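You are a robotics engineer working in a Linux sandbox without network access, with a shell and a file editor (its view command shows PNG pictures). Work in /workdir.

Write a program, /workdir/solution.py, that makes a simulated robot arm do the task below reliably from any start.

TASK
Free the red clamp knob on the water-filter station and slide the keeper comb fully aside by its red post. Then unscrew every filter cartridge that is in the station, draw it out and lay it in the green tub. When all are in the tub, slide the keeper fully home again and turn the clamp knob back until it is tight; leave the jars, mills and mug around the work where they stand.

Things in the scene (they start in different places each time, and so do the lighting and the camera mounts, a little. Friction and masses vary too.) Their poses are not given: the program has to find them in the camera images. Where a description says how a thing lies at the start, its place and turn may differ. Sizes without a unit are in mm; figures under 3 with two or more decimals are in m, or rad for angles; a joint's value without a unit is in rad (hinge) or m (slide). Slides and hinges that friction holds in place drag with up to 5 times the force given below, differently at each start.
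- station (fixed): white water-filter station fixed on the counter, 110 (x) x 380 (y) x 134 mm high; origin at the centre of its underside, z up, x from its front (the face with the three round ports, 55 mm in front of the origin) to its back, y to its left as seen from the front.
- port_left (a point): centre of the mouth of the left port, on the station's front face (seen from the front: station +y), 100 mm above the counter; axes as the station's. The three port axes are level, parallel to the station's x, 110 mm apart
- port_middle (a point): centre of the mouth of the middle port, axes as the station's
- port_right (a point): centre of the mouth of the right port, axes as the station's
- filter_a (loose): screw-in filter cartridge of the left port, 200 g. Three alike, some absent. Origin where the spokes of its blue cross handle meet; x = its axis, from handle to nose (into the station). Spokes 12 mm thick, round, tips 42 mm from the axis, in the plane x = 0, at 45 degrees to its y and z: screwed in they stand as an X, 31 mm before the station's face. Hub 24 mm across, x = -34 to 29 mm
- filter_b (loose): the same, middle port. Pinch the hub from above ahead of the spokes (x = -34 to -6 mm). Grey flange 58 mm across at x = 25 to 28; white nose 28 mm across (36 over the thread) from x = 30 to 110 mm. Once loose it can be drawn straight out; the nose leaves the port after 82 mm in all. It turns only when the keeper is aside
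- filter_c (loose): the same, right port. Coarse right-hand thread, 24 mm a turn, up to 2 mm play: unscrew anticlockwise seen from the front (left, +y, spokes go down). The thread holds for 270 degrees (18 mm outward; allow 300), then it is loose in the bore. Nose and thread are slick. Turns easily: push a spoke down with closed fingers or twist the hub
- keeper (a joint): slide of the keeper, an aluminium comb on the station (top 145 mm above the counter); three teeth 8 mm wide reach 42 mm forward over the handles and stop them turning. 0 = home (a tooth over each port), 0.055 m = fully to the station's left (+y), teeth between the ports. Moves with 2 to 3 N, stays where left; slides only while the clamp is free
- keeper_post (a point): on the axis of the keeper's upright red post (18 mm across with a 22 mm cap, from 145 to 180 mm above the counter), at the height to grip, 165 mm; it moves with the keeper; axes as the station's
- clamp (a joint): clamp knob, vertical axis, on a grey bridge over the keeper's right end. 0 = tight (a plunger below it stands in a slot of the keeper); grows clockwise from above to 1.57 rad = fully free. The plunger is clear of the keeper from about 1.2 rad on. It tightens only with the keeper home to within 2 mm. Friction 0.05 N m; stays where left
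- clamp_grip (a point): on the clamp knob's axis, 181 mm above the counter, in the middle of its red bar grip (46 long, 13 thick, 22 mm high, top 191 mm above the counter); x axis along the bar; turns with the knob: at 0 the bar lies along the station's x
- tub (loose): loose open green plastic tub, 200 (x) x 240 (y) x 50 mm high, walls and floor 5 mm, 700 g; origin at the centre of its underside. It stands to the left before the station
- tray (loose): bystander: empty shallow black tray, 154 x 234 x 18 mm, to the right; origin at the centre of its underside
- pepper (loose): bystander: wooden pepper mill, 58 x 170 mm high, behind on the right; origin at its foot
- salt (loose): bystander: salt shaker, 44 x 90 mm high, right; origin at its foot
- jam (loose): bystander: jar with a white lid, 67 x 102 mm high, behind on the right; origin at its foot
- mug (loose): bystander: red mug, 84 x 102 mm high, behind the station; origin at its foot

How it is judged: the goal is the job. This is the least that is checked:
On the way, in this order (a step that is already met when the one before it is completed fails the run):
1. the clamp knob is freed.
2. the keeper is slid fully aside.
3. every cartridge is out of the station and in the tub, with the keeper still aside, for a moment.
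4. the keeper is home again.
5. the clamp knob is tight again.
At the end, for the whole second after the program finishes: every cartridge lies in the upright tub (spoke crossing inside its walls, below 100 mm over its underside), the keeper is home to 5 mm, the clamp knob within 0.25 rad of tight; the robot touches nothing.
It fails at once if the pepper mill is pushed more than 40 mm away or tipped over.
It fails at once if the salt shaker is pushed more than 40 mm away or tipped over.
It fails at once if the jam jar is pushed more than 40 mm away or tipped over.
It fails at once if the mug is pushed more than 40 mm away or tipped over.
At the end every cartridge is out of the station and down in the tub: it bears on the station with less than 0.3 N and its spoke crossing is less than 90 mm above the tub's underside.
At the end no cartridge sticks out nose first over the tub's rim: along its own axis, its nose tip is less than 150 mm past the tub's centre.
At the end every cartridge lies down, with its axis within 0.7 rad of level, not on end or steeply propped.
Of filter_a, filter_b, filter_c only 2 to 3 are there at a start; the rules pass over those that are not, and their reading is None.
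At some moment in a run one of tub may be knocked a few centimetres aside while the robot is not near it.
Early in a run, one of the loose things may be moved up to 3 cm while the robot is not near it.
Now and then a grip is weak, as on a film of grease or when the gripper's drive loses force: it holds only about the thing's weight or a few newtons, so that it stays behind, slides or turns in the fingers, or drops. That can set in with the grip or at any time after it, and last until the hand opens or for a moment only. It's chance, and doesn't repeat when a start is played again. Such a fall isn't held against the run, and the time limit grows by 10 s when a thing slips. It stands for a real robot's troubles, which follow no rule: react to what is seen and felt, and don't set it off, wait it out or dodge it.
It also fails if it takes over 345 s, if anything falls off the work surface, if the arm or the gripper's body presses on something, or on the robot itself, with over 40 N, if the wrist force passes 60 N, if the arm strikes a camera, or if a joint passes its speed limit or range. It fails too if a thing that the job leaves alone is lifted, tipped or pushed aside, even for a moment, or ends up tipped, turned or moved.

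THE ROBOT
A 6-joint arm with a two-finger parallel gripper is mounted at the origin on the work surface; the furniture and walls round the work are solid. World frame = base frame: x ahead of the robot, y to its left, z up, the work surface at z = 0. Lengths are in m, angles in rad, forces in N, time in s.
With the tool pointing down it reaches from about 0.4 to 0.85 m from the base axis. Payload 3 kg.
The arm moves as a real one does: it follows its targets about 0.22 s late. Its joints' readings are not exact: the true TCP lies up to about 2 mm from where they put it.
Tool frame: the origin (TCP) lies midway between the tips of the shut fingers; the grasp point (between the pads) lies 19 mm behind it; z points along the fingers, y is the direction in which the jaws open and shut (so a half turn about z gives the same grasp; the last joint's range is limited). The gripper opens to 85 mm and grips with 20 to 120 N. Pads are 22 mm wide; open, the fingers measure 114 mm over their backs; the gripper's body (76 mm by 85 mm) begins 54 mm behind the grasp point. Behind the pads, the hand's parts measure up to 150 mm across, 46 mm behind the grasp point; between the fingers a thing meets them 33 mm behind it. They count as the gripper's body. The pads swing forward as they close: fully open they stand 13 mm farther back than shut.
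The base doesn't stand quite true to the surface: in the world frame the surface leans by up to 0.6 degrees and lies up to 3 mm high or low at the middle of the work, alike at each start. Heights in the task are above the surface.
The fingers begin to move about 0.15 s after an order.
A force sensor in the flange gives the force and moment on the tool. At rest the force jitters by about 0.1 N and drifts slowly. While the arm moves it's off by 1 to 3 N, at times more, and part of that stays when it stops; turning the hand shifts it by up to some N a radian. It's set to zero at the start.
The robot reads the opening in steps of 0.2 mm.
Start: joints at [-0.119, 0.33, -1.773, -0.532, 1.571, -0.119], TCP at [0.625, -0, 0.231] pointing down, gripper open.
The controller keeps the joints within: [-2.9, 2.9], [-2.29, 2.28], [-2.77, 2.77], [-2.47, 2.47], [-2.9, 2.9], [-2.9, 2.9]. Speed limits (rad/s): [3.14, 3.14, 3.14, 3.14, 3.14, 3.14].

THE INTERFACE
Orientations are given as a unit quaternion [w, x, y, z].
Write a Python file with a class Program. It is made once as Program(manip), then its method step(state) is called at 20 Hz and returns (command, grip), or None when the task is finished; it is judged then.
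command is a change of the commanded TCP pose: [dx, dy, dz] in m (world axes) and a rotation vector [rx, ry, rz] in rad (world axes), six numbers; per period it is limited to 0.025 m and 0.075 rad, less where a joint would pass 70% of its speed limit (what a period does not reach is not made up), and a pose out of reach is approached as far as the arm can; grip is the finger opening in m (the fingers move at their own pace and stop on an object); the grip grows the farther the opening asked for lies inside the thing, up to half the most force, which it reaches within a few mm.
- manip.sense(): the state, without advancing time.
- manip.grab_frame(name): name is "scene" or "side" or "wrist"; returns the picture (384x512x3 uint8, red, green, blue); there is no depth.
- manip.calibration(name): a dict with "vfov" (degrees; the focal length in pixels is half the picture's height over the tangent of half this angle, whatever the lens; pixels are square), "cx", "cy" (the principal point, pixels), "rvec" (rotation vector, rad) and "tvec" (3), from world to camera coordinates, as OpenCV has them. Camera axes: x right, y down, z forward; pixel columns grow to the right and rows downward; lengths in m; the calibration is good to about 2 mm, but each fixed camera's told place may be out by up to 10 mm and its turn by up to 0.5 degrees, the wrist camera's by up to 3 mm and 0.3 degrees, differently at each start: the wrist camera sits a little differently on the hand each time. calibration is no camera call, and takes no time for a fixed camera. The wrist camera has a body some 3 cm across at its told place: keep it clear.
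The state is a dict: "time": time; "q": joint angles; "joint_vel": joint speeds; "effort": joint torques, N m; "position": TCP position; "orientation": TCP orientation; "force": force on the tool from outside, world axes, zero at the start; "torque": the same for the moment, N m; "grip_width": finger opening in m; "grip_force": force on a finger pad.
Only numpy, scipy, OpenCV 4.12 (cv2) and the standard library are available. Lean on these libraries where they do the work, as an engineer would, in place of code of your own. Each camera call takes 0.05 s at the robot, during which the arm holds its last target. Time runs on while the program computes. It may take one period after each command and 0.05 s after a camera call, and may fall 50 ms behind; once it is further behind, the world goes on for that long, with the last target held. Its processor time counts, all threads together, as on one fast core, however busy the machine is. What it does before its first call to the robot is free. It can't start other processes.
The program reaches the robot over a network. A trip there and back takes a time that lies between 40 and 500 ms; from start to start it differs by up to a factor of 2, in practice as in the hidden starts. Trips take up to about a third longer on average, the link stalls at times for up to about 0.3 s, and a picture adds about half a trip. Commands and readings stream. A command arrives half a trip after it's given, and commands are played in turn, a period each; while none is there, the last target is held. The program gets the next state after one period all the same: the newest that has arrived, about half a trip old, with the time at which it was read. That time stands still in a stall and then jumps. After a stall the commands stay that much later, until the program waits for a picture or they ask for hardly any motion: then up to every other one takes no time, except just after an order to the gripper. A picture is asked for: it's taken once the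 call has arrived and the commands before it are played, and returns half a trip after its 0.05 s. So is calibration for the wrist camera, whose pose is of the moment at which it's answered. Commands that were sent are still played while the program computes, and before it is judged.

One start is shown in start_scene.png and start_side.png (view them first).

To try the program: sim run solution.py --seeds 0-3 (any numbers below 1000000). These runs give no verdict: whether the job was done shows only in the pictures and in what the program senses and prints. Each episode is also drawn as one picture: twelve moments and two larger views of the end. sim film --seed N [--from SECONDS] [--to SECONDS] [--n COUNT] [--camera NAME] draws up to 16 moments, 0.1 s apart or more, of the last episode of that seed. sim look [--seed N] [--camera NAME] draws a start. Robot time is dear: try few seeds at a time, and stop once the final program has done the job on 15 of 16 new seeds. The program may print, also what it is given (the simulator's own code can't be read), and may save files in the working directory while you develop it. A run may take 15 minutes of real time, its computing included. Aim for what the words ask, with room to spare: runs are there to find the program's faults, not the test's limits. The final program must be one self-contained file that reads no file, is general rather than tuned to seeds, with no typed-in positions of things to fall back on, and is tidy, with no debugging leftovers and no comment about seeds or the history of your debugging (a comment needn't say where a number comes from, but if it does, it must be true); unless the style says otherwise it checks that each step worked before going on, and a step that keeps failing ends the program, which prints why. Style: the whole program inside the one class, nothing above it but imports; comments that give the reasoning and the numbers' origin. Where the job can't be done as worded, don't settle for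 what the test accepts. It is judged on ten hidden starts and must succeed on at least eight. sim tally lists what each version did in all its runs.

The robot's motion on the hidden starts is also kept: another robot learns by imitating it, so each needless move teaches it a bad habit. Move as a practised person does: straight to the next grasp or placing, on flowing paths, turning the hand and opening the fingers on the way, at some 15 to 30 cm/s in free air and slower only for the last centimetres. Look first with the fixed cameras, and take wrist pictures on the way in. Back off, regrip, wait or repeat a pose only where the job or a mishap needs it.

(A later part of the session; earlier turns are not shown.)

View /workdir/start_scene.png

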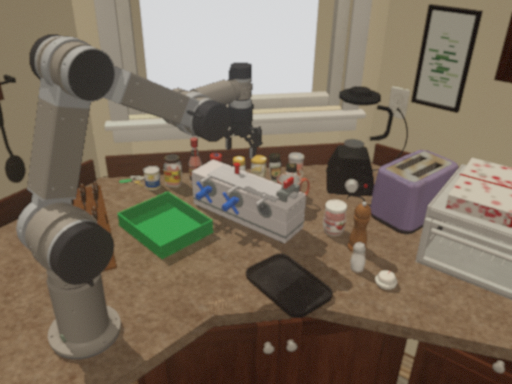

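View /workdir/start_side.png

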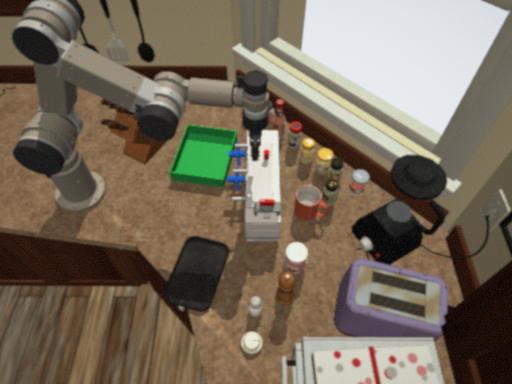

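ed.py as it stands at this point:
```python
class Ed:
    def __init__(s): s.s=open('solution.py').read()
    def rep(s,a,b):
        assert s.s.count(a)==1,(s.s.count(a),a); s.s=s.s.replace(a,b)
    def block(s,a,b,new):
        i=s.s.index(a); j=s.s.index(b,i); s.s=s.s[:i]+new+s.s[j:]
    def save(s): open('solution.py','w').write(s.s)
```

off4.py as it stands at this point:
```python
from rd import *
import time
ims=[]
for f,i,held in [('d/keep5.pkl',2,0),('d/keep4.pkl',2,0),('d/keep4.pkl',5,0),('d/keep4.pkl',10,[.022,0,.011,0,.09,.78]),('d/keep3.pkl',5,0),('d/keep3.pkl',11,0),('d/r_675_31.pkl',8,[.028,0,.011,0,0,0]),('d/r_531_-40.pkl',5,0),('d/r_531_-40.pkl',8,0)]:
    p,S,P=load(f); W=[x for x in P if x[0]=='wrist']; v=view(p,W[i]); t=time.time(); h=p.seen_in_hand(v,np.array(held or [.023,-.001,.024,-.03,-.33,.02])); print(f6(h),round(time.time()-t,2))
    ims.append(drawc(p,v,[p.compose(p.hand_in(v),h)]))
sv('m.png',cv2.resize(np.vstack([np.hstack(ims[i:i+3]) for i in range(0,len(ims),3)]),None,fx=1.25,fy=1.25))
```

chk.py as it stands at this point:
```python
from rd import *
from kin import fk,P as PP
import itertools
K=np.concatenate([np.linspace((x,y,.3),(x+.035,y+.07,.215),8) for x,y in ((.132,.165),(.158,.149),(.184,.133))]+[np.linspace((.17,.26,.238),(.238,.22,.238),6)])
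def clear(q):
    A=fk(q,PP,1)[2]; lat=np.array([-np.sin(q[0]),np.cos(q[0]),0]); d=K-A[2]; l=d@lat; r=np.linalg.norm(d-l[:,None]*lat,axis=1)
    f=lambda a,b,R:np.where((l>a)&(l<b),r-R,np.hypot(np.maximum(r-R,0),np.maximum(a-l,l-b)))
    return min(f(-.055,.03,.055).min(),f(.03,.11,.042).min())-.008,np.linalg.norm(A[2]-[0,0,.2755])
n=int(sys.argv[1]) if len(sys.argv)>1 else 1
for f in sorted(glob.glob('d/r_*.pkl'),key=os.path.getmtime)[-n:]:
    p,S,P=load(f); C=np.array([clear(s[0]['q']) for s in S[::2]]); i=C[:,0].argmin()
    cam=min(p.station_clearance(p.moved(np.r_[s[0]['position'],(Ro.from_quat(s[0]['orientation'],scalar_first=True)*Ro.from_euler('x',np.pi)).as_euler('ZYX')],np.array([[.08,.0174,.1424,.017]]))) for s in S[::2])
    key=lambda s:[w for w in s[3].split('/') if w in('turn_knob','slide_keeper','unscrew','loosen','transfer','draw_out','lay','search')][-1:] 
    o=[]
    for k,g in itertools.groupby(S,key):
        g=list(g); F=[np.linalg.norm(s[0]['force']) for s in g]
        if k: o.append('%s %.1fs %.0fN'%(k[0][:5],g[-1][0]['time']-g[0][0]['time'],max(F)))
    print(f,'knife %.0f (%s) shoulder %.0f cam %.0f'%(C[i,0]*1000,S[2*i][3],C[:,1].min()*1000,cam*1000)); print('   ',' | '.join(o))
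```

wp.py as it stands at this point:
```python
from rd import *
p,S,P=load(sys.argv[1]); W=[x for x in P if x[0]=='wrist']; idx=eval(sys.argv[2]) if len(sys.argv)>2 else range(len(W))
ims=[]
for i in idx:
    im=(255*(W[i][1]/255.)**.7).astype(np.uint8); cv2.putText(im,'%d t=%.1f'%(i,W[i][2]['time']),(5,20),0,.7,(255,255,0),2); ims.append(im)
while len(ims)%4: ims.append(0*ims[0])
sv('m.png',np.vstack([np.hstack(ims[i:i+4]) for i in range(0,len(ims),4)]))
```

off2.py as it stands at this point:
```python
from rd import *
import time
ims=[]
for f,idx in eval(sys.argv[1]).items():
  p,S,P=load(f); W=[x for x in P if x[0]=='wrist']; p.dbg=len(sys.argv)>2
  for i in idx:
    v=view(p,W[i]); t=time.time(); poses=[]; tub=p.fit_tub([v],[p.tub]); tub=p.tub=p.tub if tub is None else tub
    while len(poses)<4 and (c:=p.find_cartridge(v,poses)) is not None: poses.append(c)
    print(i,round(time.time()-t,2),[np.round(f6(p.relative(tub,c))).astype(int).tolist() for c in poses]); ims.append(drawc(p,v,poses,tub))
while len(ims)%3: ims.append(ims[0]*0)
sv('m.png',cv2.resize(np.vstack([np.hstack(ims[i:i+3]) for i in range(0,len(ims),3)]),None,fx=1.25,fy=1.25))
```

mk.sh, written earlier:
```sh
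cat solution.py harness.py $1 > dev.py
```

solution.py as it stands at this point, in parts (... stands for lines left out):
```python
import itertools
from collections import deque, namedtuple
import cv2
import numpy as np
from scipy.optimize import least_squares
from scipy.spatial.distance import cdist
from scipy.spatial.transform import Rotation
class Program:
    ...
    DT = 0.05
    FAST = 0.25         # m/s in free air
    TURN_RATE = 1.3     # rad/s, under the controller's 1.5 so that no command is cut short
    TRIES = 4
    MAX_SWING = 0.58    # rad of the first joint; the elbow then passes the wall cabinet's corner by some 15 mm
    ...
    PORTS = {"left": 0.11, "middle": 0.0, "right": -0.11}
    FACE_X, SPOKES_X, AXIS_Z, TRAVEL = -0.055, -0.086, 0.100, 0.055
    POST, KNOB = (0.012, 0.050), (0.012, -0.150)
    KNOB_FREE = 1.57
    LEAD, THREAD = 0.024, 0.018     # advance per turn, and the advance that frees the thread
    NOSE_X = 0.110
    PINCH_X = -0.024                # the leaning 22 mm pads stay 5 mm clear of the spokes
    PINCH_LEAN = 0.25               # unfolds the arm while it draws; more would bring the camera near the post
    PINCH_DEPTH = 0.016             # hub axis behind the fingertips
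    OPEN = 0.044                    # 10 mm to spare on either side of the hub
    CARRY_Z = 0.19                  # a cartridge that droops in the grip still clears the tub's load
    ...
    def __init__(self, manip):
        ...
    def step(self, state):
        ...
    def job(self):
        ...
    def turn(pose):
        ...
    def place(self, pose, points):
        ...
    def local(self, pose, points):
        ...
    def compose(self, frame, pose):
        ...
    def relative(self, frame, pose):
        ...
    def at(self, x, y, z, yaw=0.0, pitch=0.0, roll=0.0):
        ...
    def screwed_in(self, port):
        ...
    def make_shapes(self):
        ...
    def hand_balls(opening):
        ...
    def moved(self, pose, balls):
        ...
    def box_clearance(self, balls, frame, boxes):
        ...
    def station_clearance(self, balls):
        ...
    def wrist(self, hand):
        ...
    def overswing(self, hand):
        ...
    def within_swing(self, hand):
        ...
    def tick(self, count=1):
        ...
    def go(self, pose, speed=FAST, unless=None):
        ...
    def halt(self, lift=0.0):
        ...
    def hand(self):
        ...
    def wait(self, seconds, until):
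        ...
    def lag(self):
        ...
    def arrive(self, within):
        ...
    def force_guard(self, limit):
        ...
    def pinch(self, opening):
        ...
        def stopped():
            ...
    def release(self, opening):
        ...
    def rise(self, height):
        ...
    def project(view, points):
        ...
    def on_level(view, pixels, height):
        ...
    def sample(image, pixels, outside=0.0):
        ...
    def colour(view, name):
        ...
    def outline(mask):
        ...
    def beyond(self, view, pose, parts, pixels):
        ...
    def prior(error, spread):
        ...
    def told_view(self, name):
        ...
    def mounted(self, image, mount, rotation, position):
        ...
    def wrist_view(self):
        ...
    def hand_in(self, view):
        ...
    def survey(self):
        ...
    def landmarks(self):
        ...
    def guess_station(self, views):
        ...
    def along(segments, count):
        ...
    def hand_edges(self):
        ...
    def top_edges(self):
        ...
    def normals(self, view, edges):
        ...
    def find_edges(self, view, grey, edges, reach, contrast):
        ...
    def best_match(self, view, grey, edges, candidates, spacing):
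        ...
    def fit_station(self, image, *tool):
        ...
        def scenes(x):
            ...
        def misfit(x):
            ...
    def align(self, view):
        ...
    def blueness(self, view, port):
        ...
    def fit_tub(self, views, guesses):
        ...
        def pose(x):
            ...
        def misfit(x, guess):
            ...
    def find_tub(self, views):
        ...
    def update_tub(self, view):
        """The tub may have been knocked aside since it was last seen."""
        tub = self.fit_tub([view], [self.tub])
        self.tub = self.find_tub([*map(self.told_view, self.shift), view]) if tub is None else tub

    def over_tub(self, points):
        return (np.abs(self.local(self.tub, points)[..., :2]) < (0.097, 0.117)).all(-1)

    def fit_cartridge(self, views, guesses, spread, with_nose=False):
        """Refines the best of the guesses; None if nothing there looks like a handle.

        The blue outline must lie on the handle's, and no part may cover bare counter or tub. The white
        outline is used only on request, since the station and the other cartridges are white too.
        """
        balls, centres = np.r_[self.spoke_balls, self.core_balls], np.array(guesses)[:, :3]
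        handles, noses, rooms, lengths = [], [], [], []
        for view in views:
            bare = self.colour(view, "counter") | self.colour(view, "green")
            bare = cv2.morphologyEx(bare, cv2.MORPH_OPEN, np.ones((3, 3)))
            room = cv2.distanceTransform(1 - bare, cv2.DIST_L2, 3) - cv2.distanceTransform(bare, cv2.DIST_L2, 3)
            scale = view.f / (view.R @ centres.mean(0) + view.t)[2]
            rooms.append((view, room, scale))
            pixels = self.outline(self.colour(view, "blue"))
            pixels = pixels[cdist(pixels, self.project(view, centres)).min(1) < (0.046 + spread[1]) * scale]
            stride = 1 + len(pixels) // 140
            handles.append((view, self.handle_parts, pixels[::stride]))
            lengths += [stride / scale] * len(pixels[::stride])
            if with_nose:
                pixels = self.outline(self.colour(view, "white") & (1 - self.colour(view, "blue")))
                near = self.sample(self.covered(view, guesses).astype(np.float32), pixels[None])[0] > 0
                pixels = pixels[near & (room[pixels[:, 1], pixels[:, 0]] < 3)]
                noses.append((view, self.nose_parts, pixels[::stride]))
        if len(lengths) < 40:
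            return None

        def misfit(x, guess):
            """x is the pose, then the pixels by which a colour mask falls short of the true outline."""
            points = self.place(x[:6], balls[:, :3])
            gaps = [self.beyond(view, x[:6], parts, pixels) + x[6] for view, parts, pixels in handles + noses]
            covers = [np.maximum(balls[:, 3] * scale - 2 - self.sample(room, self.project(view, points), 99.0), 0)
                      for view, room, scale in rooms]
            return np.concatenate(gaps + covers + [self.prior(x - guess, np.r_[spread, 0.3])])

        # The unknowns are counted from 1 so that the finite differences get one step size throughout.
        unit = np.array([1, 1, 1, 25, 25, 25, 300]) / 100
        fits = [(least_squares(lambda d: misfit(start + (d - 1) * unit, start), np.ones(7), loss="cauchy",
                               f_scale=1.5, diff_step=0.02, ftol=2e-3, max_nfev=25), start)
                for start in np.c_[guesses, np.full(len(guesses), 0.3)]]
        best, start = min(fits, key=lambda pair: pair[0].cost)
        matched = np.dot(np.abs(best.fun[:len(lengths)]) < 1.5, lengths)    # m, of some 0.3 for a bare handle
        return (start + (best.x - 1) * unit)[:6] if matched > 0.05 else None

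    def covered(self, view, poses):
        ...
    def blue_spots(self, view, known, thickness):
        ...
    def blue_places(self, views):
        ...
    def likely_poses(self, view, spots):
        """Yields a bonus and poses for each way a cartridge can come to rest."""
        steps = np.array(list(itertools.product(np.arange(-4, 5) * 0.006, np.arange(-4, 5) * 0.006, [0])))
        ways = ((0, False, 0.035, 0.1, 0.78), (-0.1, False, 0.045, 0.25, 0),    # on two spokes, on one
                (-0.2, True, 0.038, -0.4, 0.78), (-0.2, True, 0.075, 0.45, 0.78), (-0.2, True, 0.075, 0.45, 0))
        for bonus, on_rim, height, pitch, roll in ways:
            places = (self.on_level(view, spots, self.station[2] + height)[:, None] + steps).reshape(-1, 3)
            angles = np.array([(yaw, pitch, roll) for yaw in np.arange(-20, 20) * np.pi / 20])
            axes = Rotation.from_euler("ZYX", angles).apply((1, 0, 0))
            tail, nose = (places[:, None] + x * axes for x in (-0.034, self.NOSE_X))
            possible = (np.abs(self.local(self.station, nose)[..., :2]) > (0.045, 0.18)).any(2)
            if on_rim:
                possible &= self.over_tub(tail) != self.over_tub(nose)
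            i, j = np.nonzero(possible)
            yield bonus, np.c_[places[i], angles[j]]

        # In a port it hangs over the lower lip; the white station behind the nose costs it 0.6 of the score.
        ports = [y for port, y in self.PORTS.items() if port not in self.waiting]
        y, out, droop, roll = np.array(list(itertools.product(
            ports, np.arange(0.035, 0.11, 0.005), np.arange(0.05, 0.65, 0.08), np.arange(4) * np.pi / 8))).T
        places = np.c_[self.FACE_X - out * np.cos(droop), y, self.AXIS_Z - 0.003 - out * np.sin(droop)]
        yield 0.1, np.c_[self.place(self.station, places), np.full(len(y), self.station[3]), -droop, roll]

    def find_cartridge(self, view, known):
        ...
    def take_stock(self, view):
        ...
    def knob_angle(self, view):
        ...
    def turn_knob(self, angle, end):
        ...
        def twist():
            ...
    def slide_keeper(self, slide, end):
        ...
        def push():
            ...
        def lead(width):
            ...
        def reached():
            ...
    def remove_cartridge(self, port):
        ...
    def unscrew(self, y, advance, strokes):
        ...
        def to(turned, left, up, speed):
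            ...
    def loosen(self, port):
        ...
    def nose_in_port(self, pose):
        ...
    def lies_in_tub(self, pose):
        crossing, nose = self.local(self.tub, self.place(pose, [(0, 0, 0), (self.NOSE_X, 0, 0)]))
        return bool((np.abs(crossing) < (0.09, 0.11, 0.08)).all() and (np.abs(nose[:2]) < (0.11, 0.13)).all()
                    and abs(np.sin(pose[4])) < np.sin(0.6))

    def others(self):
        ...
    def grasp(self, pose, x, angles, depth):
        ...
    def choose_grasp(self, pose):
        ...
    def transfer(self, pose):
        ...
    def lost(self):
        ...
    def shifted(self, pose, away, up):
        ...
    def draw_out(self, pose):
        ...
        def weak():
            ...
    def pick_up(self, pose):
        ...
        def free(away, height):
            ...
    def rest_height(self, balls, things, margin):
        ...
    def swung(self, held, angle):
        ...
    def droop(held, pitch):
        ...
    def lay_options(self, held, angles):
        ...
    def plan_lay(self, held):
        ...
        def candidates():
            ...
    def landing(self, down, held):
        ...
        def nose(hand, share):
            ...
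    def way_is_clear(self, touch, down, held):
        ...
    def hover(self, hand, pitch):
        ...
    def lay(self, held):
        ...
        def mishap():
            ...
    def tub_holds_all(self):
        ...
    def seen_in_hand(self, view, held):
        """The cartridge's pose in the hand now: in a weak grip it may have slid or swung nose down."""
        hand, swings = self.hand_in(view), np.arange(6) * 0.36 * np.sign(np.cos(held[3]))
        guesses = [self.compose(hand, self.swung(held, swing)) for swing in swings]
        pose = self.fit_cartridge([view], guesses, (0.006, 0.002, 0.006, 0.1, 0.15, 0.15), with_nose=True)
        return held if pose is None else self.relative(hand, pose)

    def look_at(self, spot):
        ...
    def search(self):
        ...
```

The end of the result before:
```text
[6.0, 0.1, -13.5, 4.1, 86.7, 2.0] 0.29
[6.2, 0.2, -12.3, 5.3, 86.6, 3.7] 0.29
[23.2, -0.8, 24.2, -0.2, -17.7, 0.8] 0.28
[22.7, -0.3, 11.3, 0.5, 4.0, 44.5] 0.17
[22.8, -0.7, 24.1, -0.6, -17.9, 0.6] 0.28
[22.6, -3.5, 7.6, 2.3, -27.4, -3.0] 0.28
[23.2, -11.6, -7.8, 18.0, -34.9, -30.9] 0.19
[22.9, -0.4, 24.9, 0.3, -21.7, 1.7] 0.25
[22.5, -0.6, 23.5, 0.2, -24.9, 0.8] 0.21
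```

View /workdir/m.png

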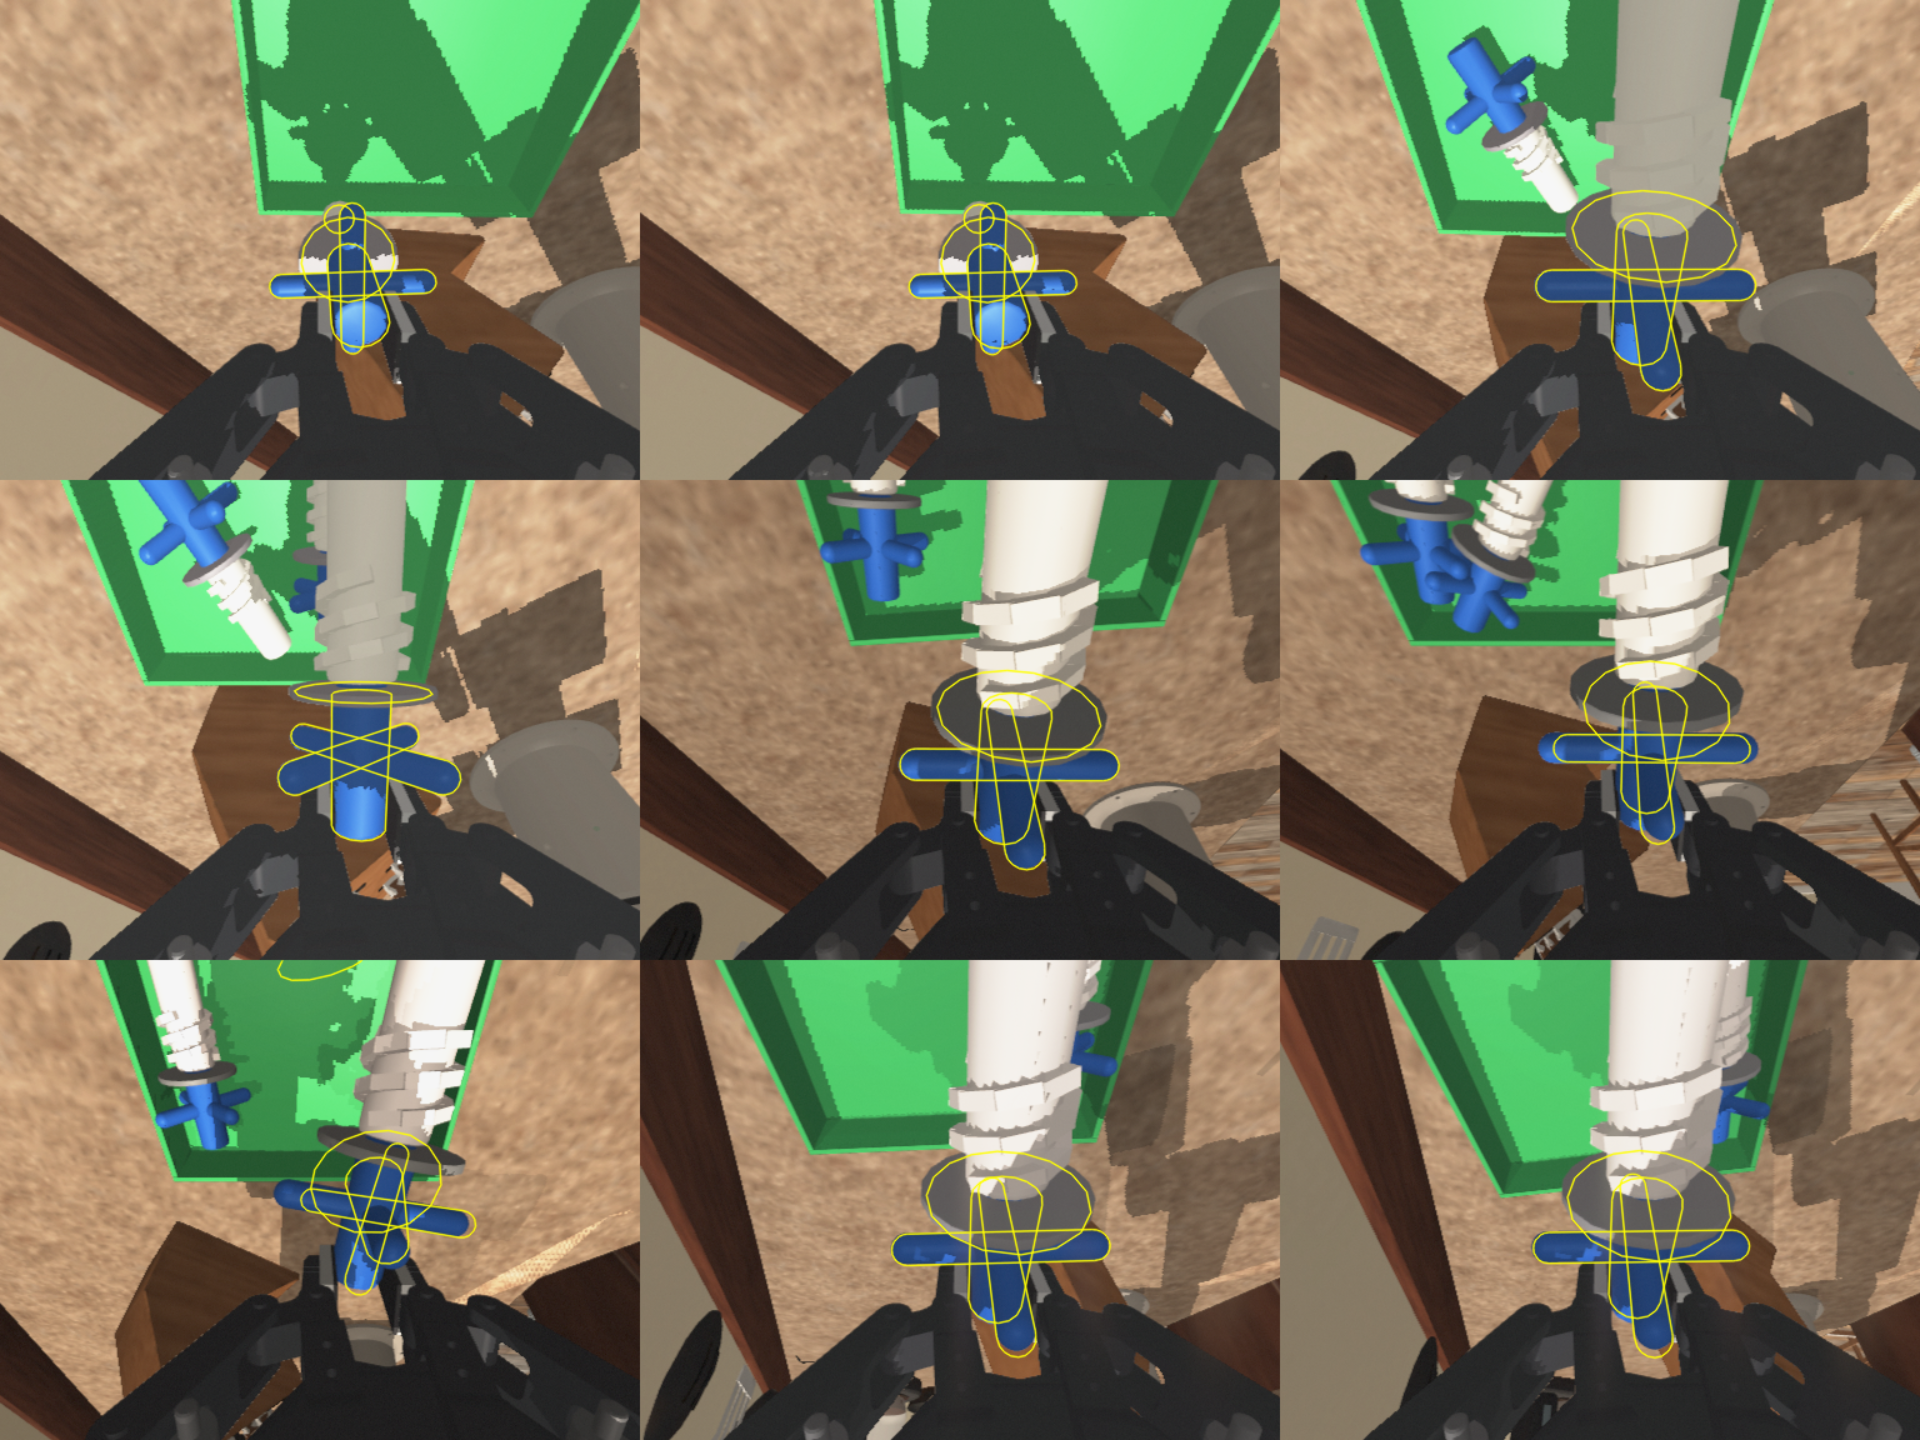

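```bash
cd /workdir && python3 - <<'E'
from ed import Ed
e=Ed()
e.block("    def fit_cartridge","        # The unknowns are counted",'''    def fit_cartridge(self, views, guesses, spread):
        """Refines the best of the guesses; None if nothing there looks like a handle.

        The blue outline must lie on the handle's, and no part may cover bare counter or tub.
        """
        balls, centres = np.r_[self.spoke_balls, self.core_balls], np.array(guesses)[:, :3]
        seen, lengths = [], []
        for view in views:
            bare = self.colour(view, "counter") | self.colour(view, "green")
            bare = cv2.morphologyEx(bare, cv2.MORPH_OPEN, np.ones((3, 3)))
            room = cv2.distanceTransform(1 - bare, cv2.DIST_L2, 3) - cv2.distanceTransform(bare, cv2.DIST_L2, 3)
            scale = view.f / (view.R @ centres.mean(0) + view.t)[2]
            pixels = self.outline(self.colour(view, "blue"))
            pixels = pixels[cdist(pixels, self.project(view, centres)).min(1) < (0.046 + spread[1]) * scale]
            stride = 1 + len(pixels) // 140
            seen.append((view, pixels[::stride], room, scale))
            lengths += [stride / scale] * len(pixels[::stride])
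        if len(lengths) < 40:
            return None

        def misfit(x, guess):
            """x is the pose, then the pixels by which the blue mask falls short of the true outline."""
            points = self.place(x[:6], balls[:, :3])
            gaps = [self.beyond(view, x[:6], self.handle_parts, pixels) + x[6] for view, pixels, _, _ in seen]
            covers = [np.maximum(balls[:, 3] * scale - 2 - self.sample(room, self.project(view, points), 99.0), 0)
                      for view, _, room, scale in seen]
            return np.concatenate(gaps + covers + [self.prior(x - guess, np.r_[spread, 0.3])])

''')
e.rep("(0.006, 0.002, 0.006, 0.1, 0.15, 0.15), with_nose=True)","(0.004, 0.002, 0.004, 0.08, 0.15, 0.12))")
e.save()
E
python3 off4.py
```

View /workdir/m.png

```text
[5.2, -0.2, -15.1, 1.4, 88.1, -0.8] 0.19
[5.3, -0.2, -14.4, -0.8, 88.3, -2.4] 0.16
[22.9, -0.7, 23.7, -0.6, -17.6, 1.1] 0.18
[22.8, -0.1, 11.6, 0.8, 4.6, 44.2] 0.11
[22.6, -0.8, 23.6, -0.7, -17.8, 0.6] 0.17
[28.1, -0.8, 20.1, -0.5, -14.3, 0.3] 0.16
[31.2, -5.0, 10.6, -10.6, -4.1, 1.2] 0.15
[22.4, -0.6, 23.8, 0.3, -17.7, 1.2] 0.17
[22.4, -0.7, 23.1, 0.1, -17.9, 0.6] 0.17
```

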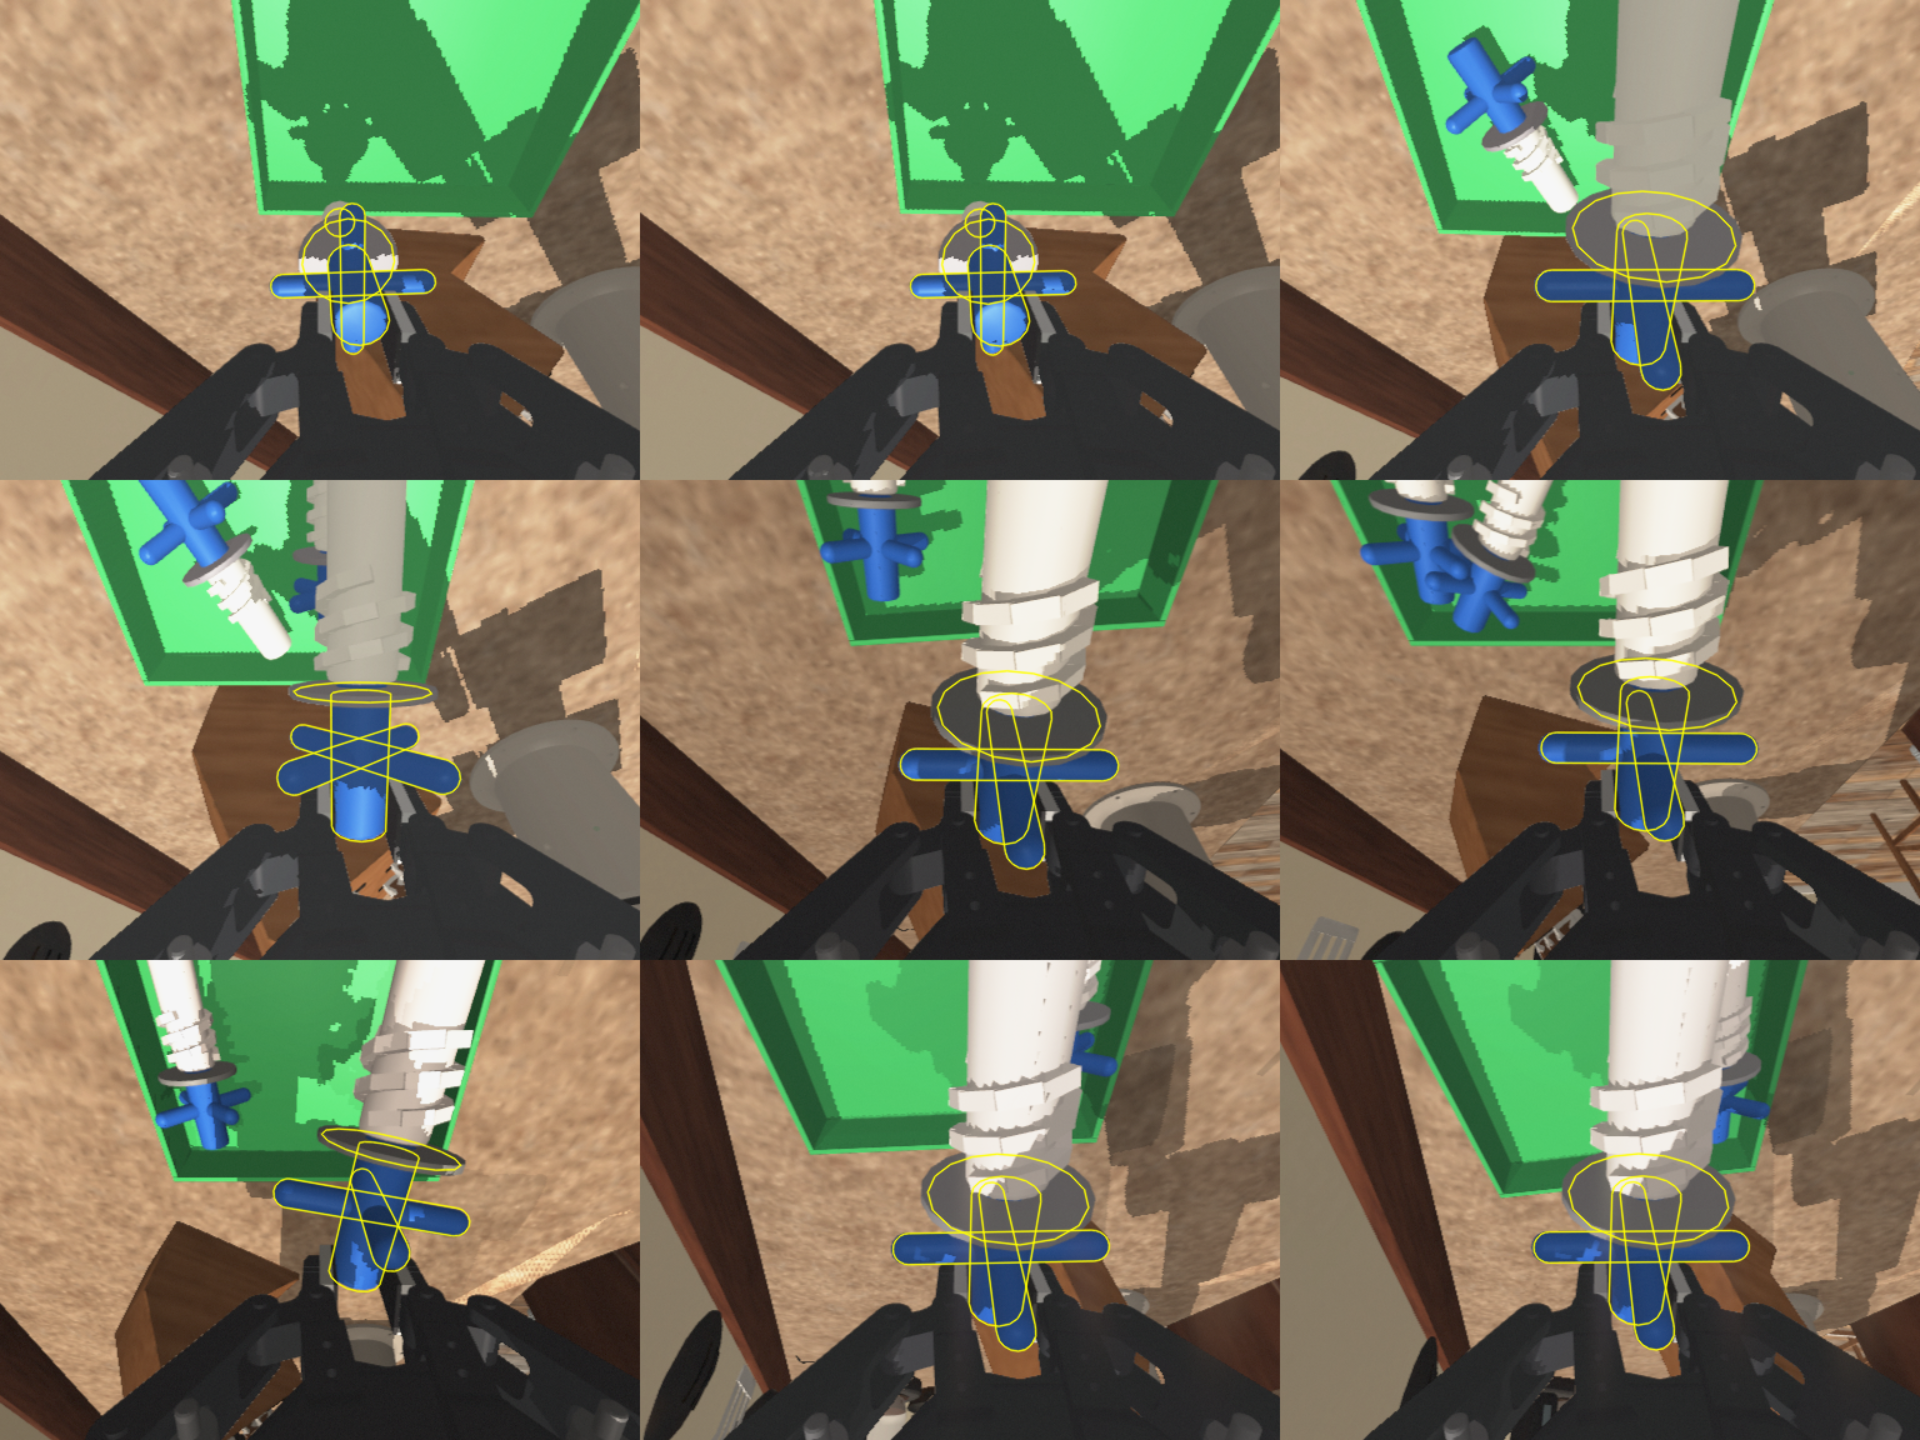

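```bash
cd /workdir && python3 - <<'E'
from ed import Ed
e=Ed()
e.block("        if last[4] > 0.7:","            cartridge = np.r_[cartridge","""        if last[4] > 0.7:
            # It needs room to topple, and its nose is let go about 1 cm up, as it would not yield on contact.
            toppled = np.r_[0, 0, 0, last[3], 0.2, np.pi / 4]
            toppled[:3] = self.place(last, (self.NOSE_X, 0, 0)) - self.place(toppled, (self.NOSE_X, 0, 0))
""")
e.save()
E
echo "[(1,1,'lay',0.3,.0238,.5),(2,1,'lay',0.3,.0238,.3),(3,1,'lay',2.1,.027,.2)]" > faults.txt; sh mk.sh inj.py; sim run dev.py --seeds 3; python3 chk.py 1; python3 wp.py d/r_653_-6.pkl
```

View /workdir/m.png

```text
seed 3: ran (78.48 s, 2.18 s of it while the program computed)
  peaks (forces smoothed over 0.04 s; joint_speed as a share of its limit): {'wrist_N': 18.54, 'joint_speed': 0.45}
  printed:
    /workdir/d/r_653_-6.pkl [653, -6, 1, 0, 0, 0] [400, 159, 1, -26, 0, 0] ['left', 'middle', 'right']
    20.5 left out [-21.5   2.1  -5.2] spin 1
    20.5 transfer [-107, 112, 95, -2, -4, 1]
    24.1 FAULT 0
       held [23, -1, 24, -2, -19, 1] [5, 0, -14, -3, 88, -5]  tub [402, 158, 1, -26, 0, 0]
       stock 27.9 [[42, 75, 27, -137, 3, 19]] strays []
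    39.2 middle out [-22.4   2.1  -5.2] spin -0
    39.2 transfer [-108, 2, 95, -1, -5, 0]
    42.8 FAULT 1
       held [23, -1, 24, -2, -19, 0] [5, 0, -15, 0, 88, -1]  tub [377, 157, 1, -27, 0, 0]
       stock 46.7 [[38, 36, 33, 141, 5, 46], [60, -81, 33, 167, -32, 46]] strays []
    58.4 right out [-22.3   2.4  -5. ] spin -1
    58.4 transfer [-108, -108, 95, -1, -5, -1]
       held [23, 0, 24, -1, -19, -1] [23, -1, 24, -1, -17, 0]  tub [377, 157, 1, -27, 0, 0]
    64.2 FAULT 2
       stock 66.2 [[41, 24, 35, 131, 4, 46], [-57, 76, 35, -99, 4, 46], [60, -84, 35, 176, -31, 45]] strays []
    Done: 3 cartridges in the tub, keeper home, clamp tight.
seed 3 drawn, picture: /workdir/pics/film_43_3.png
1 run
d/r_653_-6.pkl knife 68 (transfer/transfer/lay/go) shoulder 222 cam 12
    turn_ 5.6s 6N | slide 4.1s 17N | unscr 9.4s 14N | loose 1.0s 2N | trans 2.1s 2N | draw_ 1.4s 14N | lay 3.8s 5N | unscr 10.2s 7N | loose 1.0s 3N | trans 2.0s 4N | draw_ 1.3s 14N | lay 4.0s 6N | unscr 10.7s 6N | loose 0.9s 2N | trans 2.2s 2N | draw_ 1.3s 14N | lay 4.2s 5N | slide 5.2s 19N | turn_ 5.5s 3N
```

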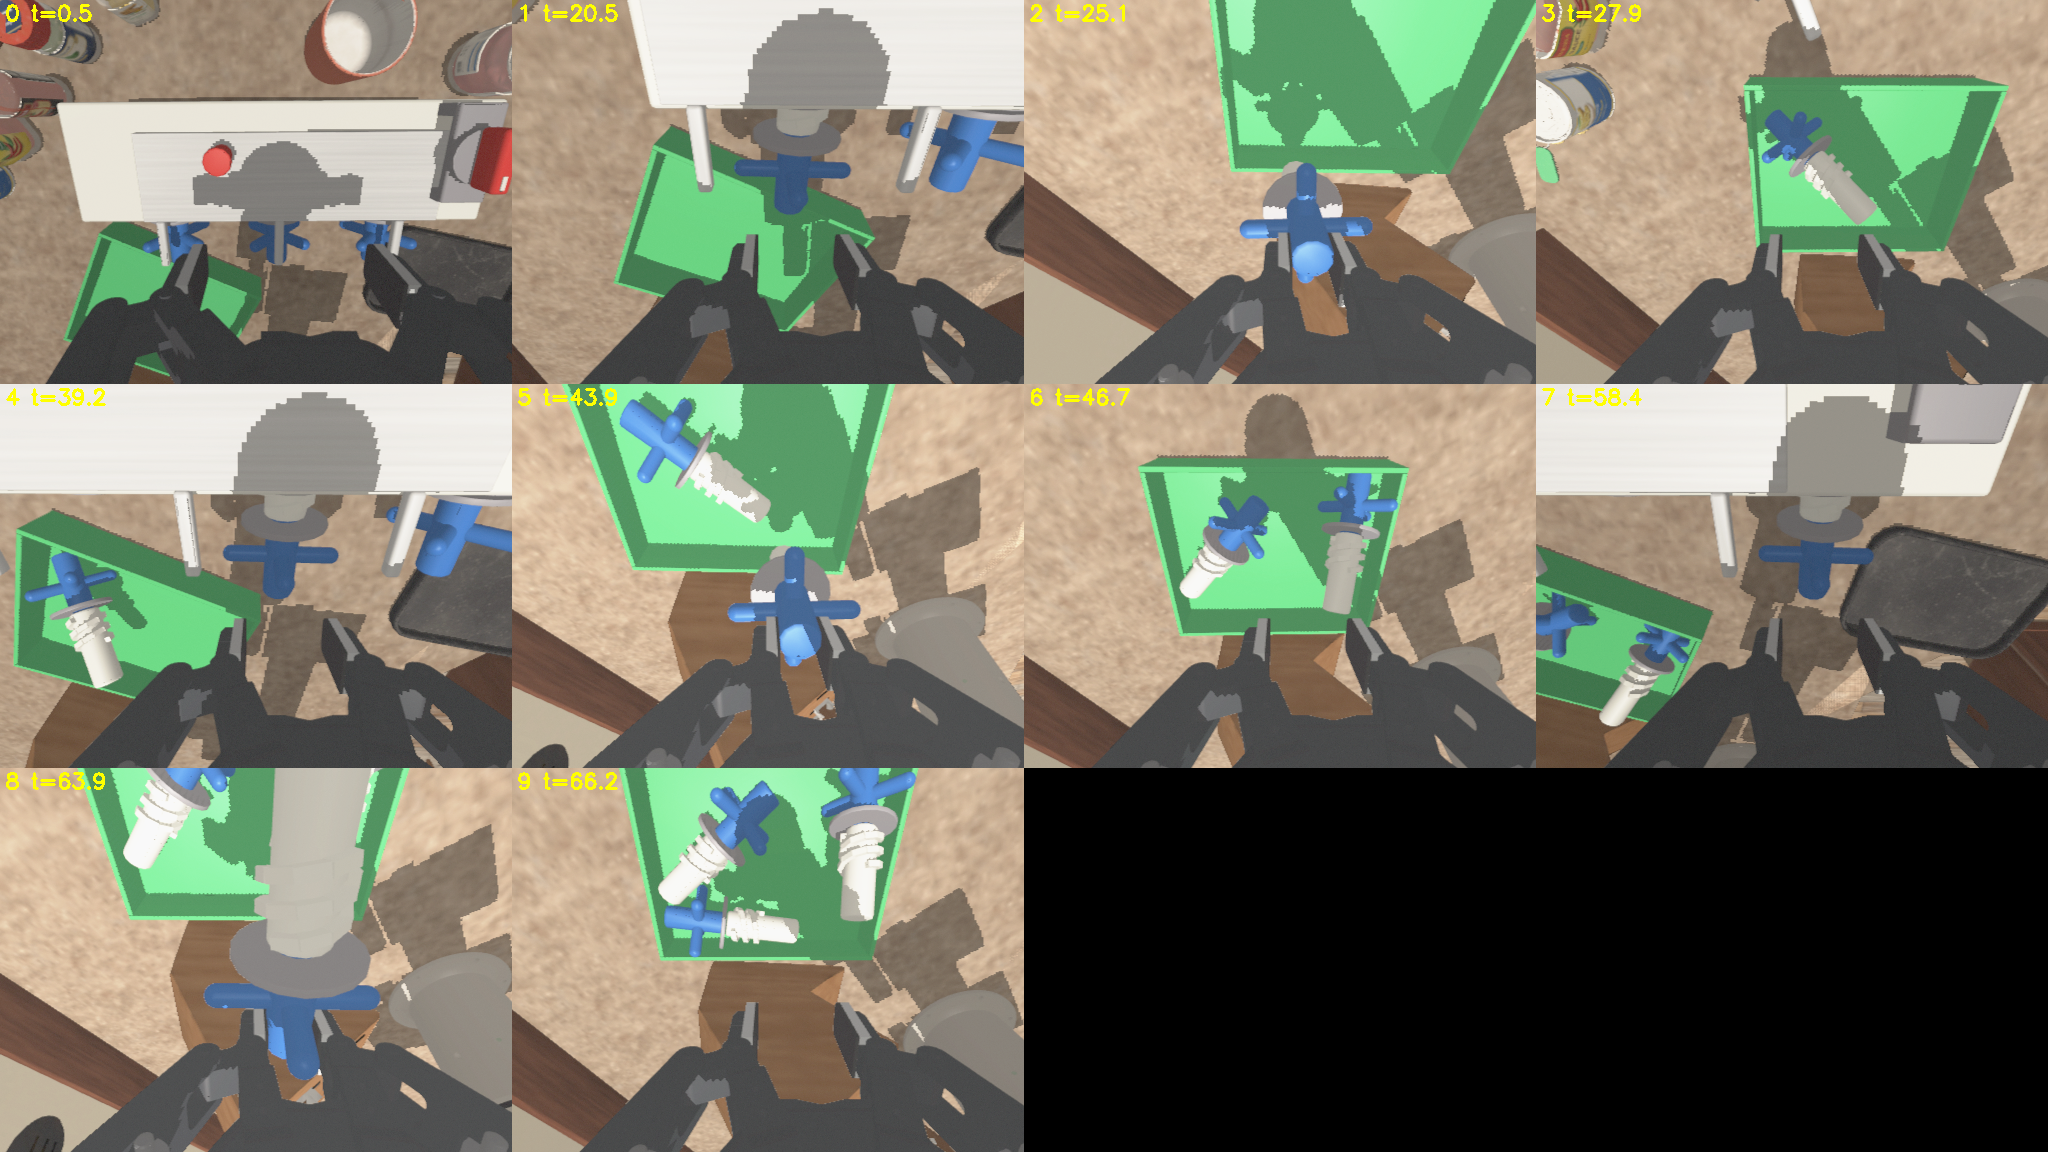

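```bash
cd /workdir && python3 - <<'E'
from ed import Ed
e=Ed()
e.block('        ways = ((0, False',"        for bonus, on_rim","""        ways = ((0, False, 0.035, 0.1, 0.78),       # on its nose and two spokes
                (-0.1, False, 0.045, 0.25, 0),      # on its nose and one spoke
                (-0.1, False, 0.035, -0.5, 0.78),   # on its tail and two spokes, or nose up on the rim
                (-0.2, True, 0.075, 0.45, 0.78),    # handle up on the rim
                (-0.2, True, 0.075, 0.45, 0))
""")
e.rep("abs(np.sin(pose[4])) < np.sin(0.6))","abs(np.sin(pose[4])) < np.sin(0.62))    # on its tail and two spokes it stands at 0.55")
e.save()
E
python3 off2.py "{'d/r_653_-6.pkl':[6,9],'d/keep4.pkl':[3,6,8],'d/keep3.pkl':[6,12],'d/keep2.pkl':[9,11]}" | cut -c1-270
echo "[(0,0,'turn_knob',2.7,.06,1.6),(0,0,'slide_keeper',2.7,.085,1.5),(1,1,'lay',0.3,.0238,.12),(2,1,'lay',0.3,.0233,.3)]" > faults.txt; sh mk.sh inj.py; sim run dev.py --seeds 100; python3 chk.py 1; python3 wp.py d/r_591_31.pkl
```

View /workdir/m.png

```text
6 0.48 [[38, 36, 34, 141, 5, 45], [60, -82, 31, 167, -32, 46]]
9 0.73 [[41, 24, 34, 131, 4, 46], [-57, 76, 35, -99, 4, 46], [60, -85, 34, 176, -31, 45]]
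3 0.38 [[18, 55, 31, -150, 5, 45]]
6 0.45 [[-29, -41, 32, 0, 5, 45], [20, 55, 34, -154, 5, 46]]
8 0.65 [[197, -163, 31, -16, 4, 45], [19, 56, 33, -152, 3, 45], [-28, -40, 35, 0, 4, 44]]
6 0.26 [[-52, 56, 45, -35, 2, 43], [-33, 84, 35, -9, 6, 46]]
12 0.57 [[-59, 50, 36, -20, 4, 45], [-45, -12, 35, -32, 4, 45], [-34, 85, 34, -9, 5, 44]]
9 0.56 [[-41, 34, 39, -6, 2, 47], [-30, 85, 35, 3, 5, 46], [-35, -6, 37, -22, 4, 45]]
11 0.55 [[-40, 37, 49, -8, -7, 37], [-32, 84, 32, 3, 6, 44], [-45, -4, 34, -34, 9, 48]]
seed 100: ran (69.92 s, 1.23 s of it while the program computed)
  peaks (forces smoothed over 0.04 s; joint_speed as a share of its limit): {'wrist_N': 27.0, 'joint_speed': 0.46}
  printed:
    /workdir/d/r_591_31.pkl [591, 31, 1, -5, 0, 0] [423, 364, 0, 26, 0, 0] ['middle', 'right']
    3.6 FAULT 0
    The clamp knob stopped at 0.31 rad; turning it again.
    14.6 FAULT 1
    27.9 middle out [-22.1   2.   -5.3] spin -1
    27.9 transfer [-108, 2, 95, -1, -6, -1]
    31.6 FAULT 2
       held [22, 0, 24, -1, -20, -1] [22, -1, 7, 0, 19, 1]  tub [463, 361, 0, 27, 0, 0]
       stock 37.2 [[-39, -81, 32, -4, 5, 45]] strays []
    49.0 right out [-22.6   1.5  -5.2] spin -1
    49.0 transfer [-109, -108, 95, -1, -6, 0]
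    52.6 FAULT 3
       held [23, 0, 24, -1, -20, 0] [29, -2, 11, -3, 1, 0]  tub [463, 361, 0, 27, 0, 0]
       stock 58.7 [[-34, -78, 50, -6, 29, -2], [-35, -25, 35, 10, 6, 46]] strays []
    Done: 2 cartridges in the tub, keeper home, clamp tight.
seed 100 drawn, picture: /workdir/pics/film_44_100.png
1 run
d/r_591_31.pkl knife 24 (transfer/transfer/lay/go) shoulder 231 cam 17
    turn_ 11.8s 27N | slide 5.2s 24N | unscr 9.5s 6N | loose 1.0s 2N | trans 2.2s 2N | draw_ 1.3s 14N | lay 5.7s 4N | unscr 10.7s 5N | loose 1.0s 3N | trans 2.1s 3N | draw_ 1.3s 4N | lay 6.1s 6N | slide 4.4s 27N | turn_ 5.2s 10N
```

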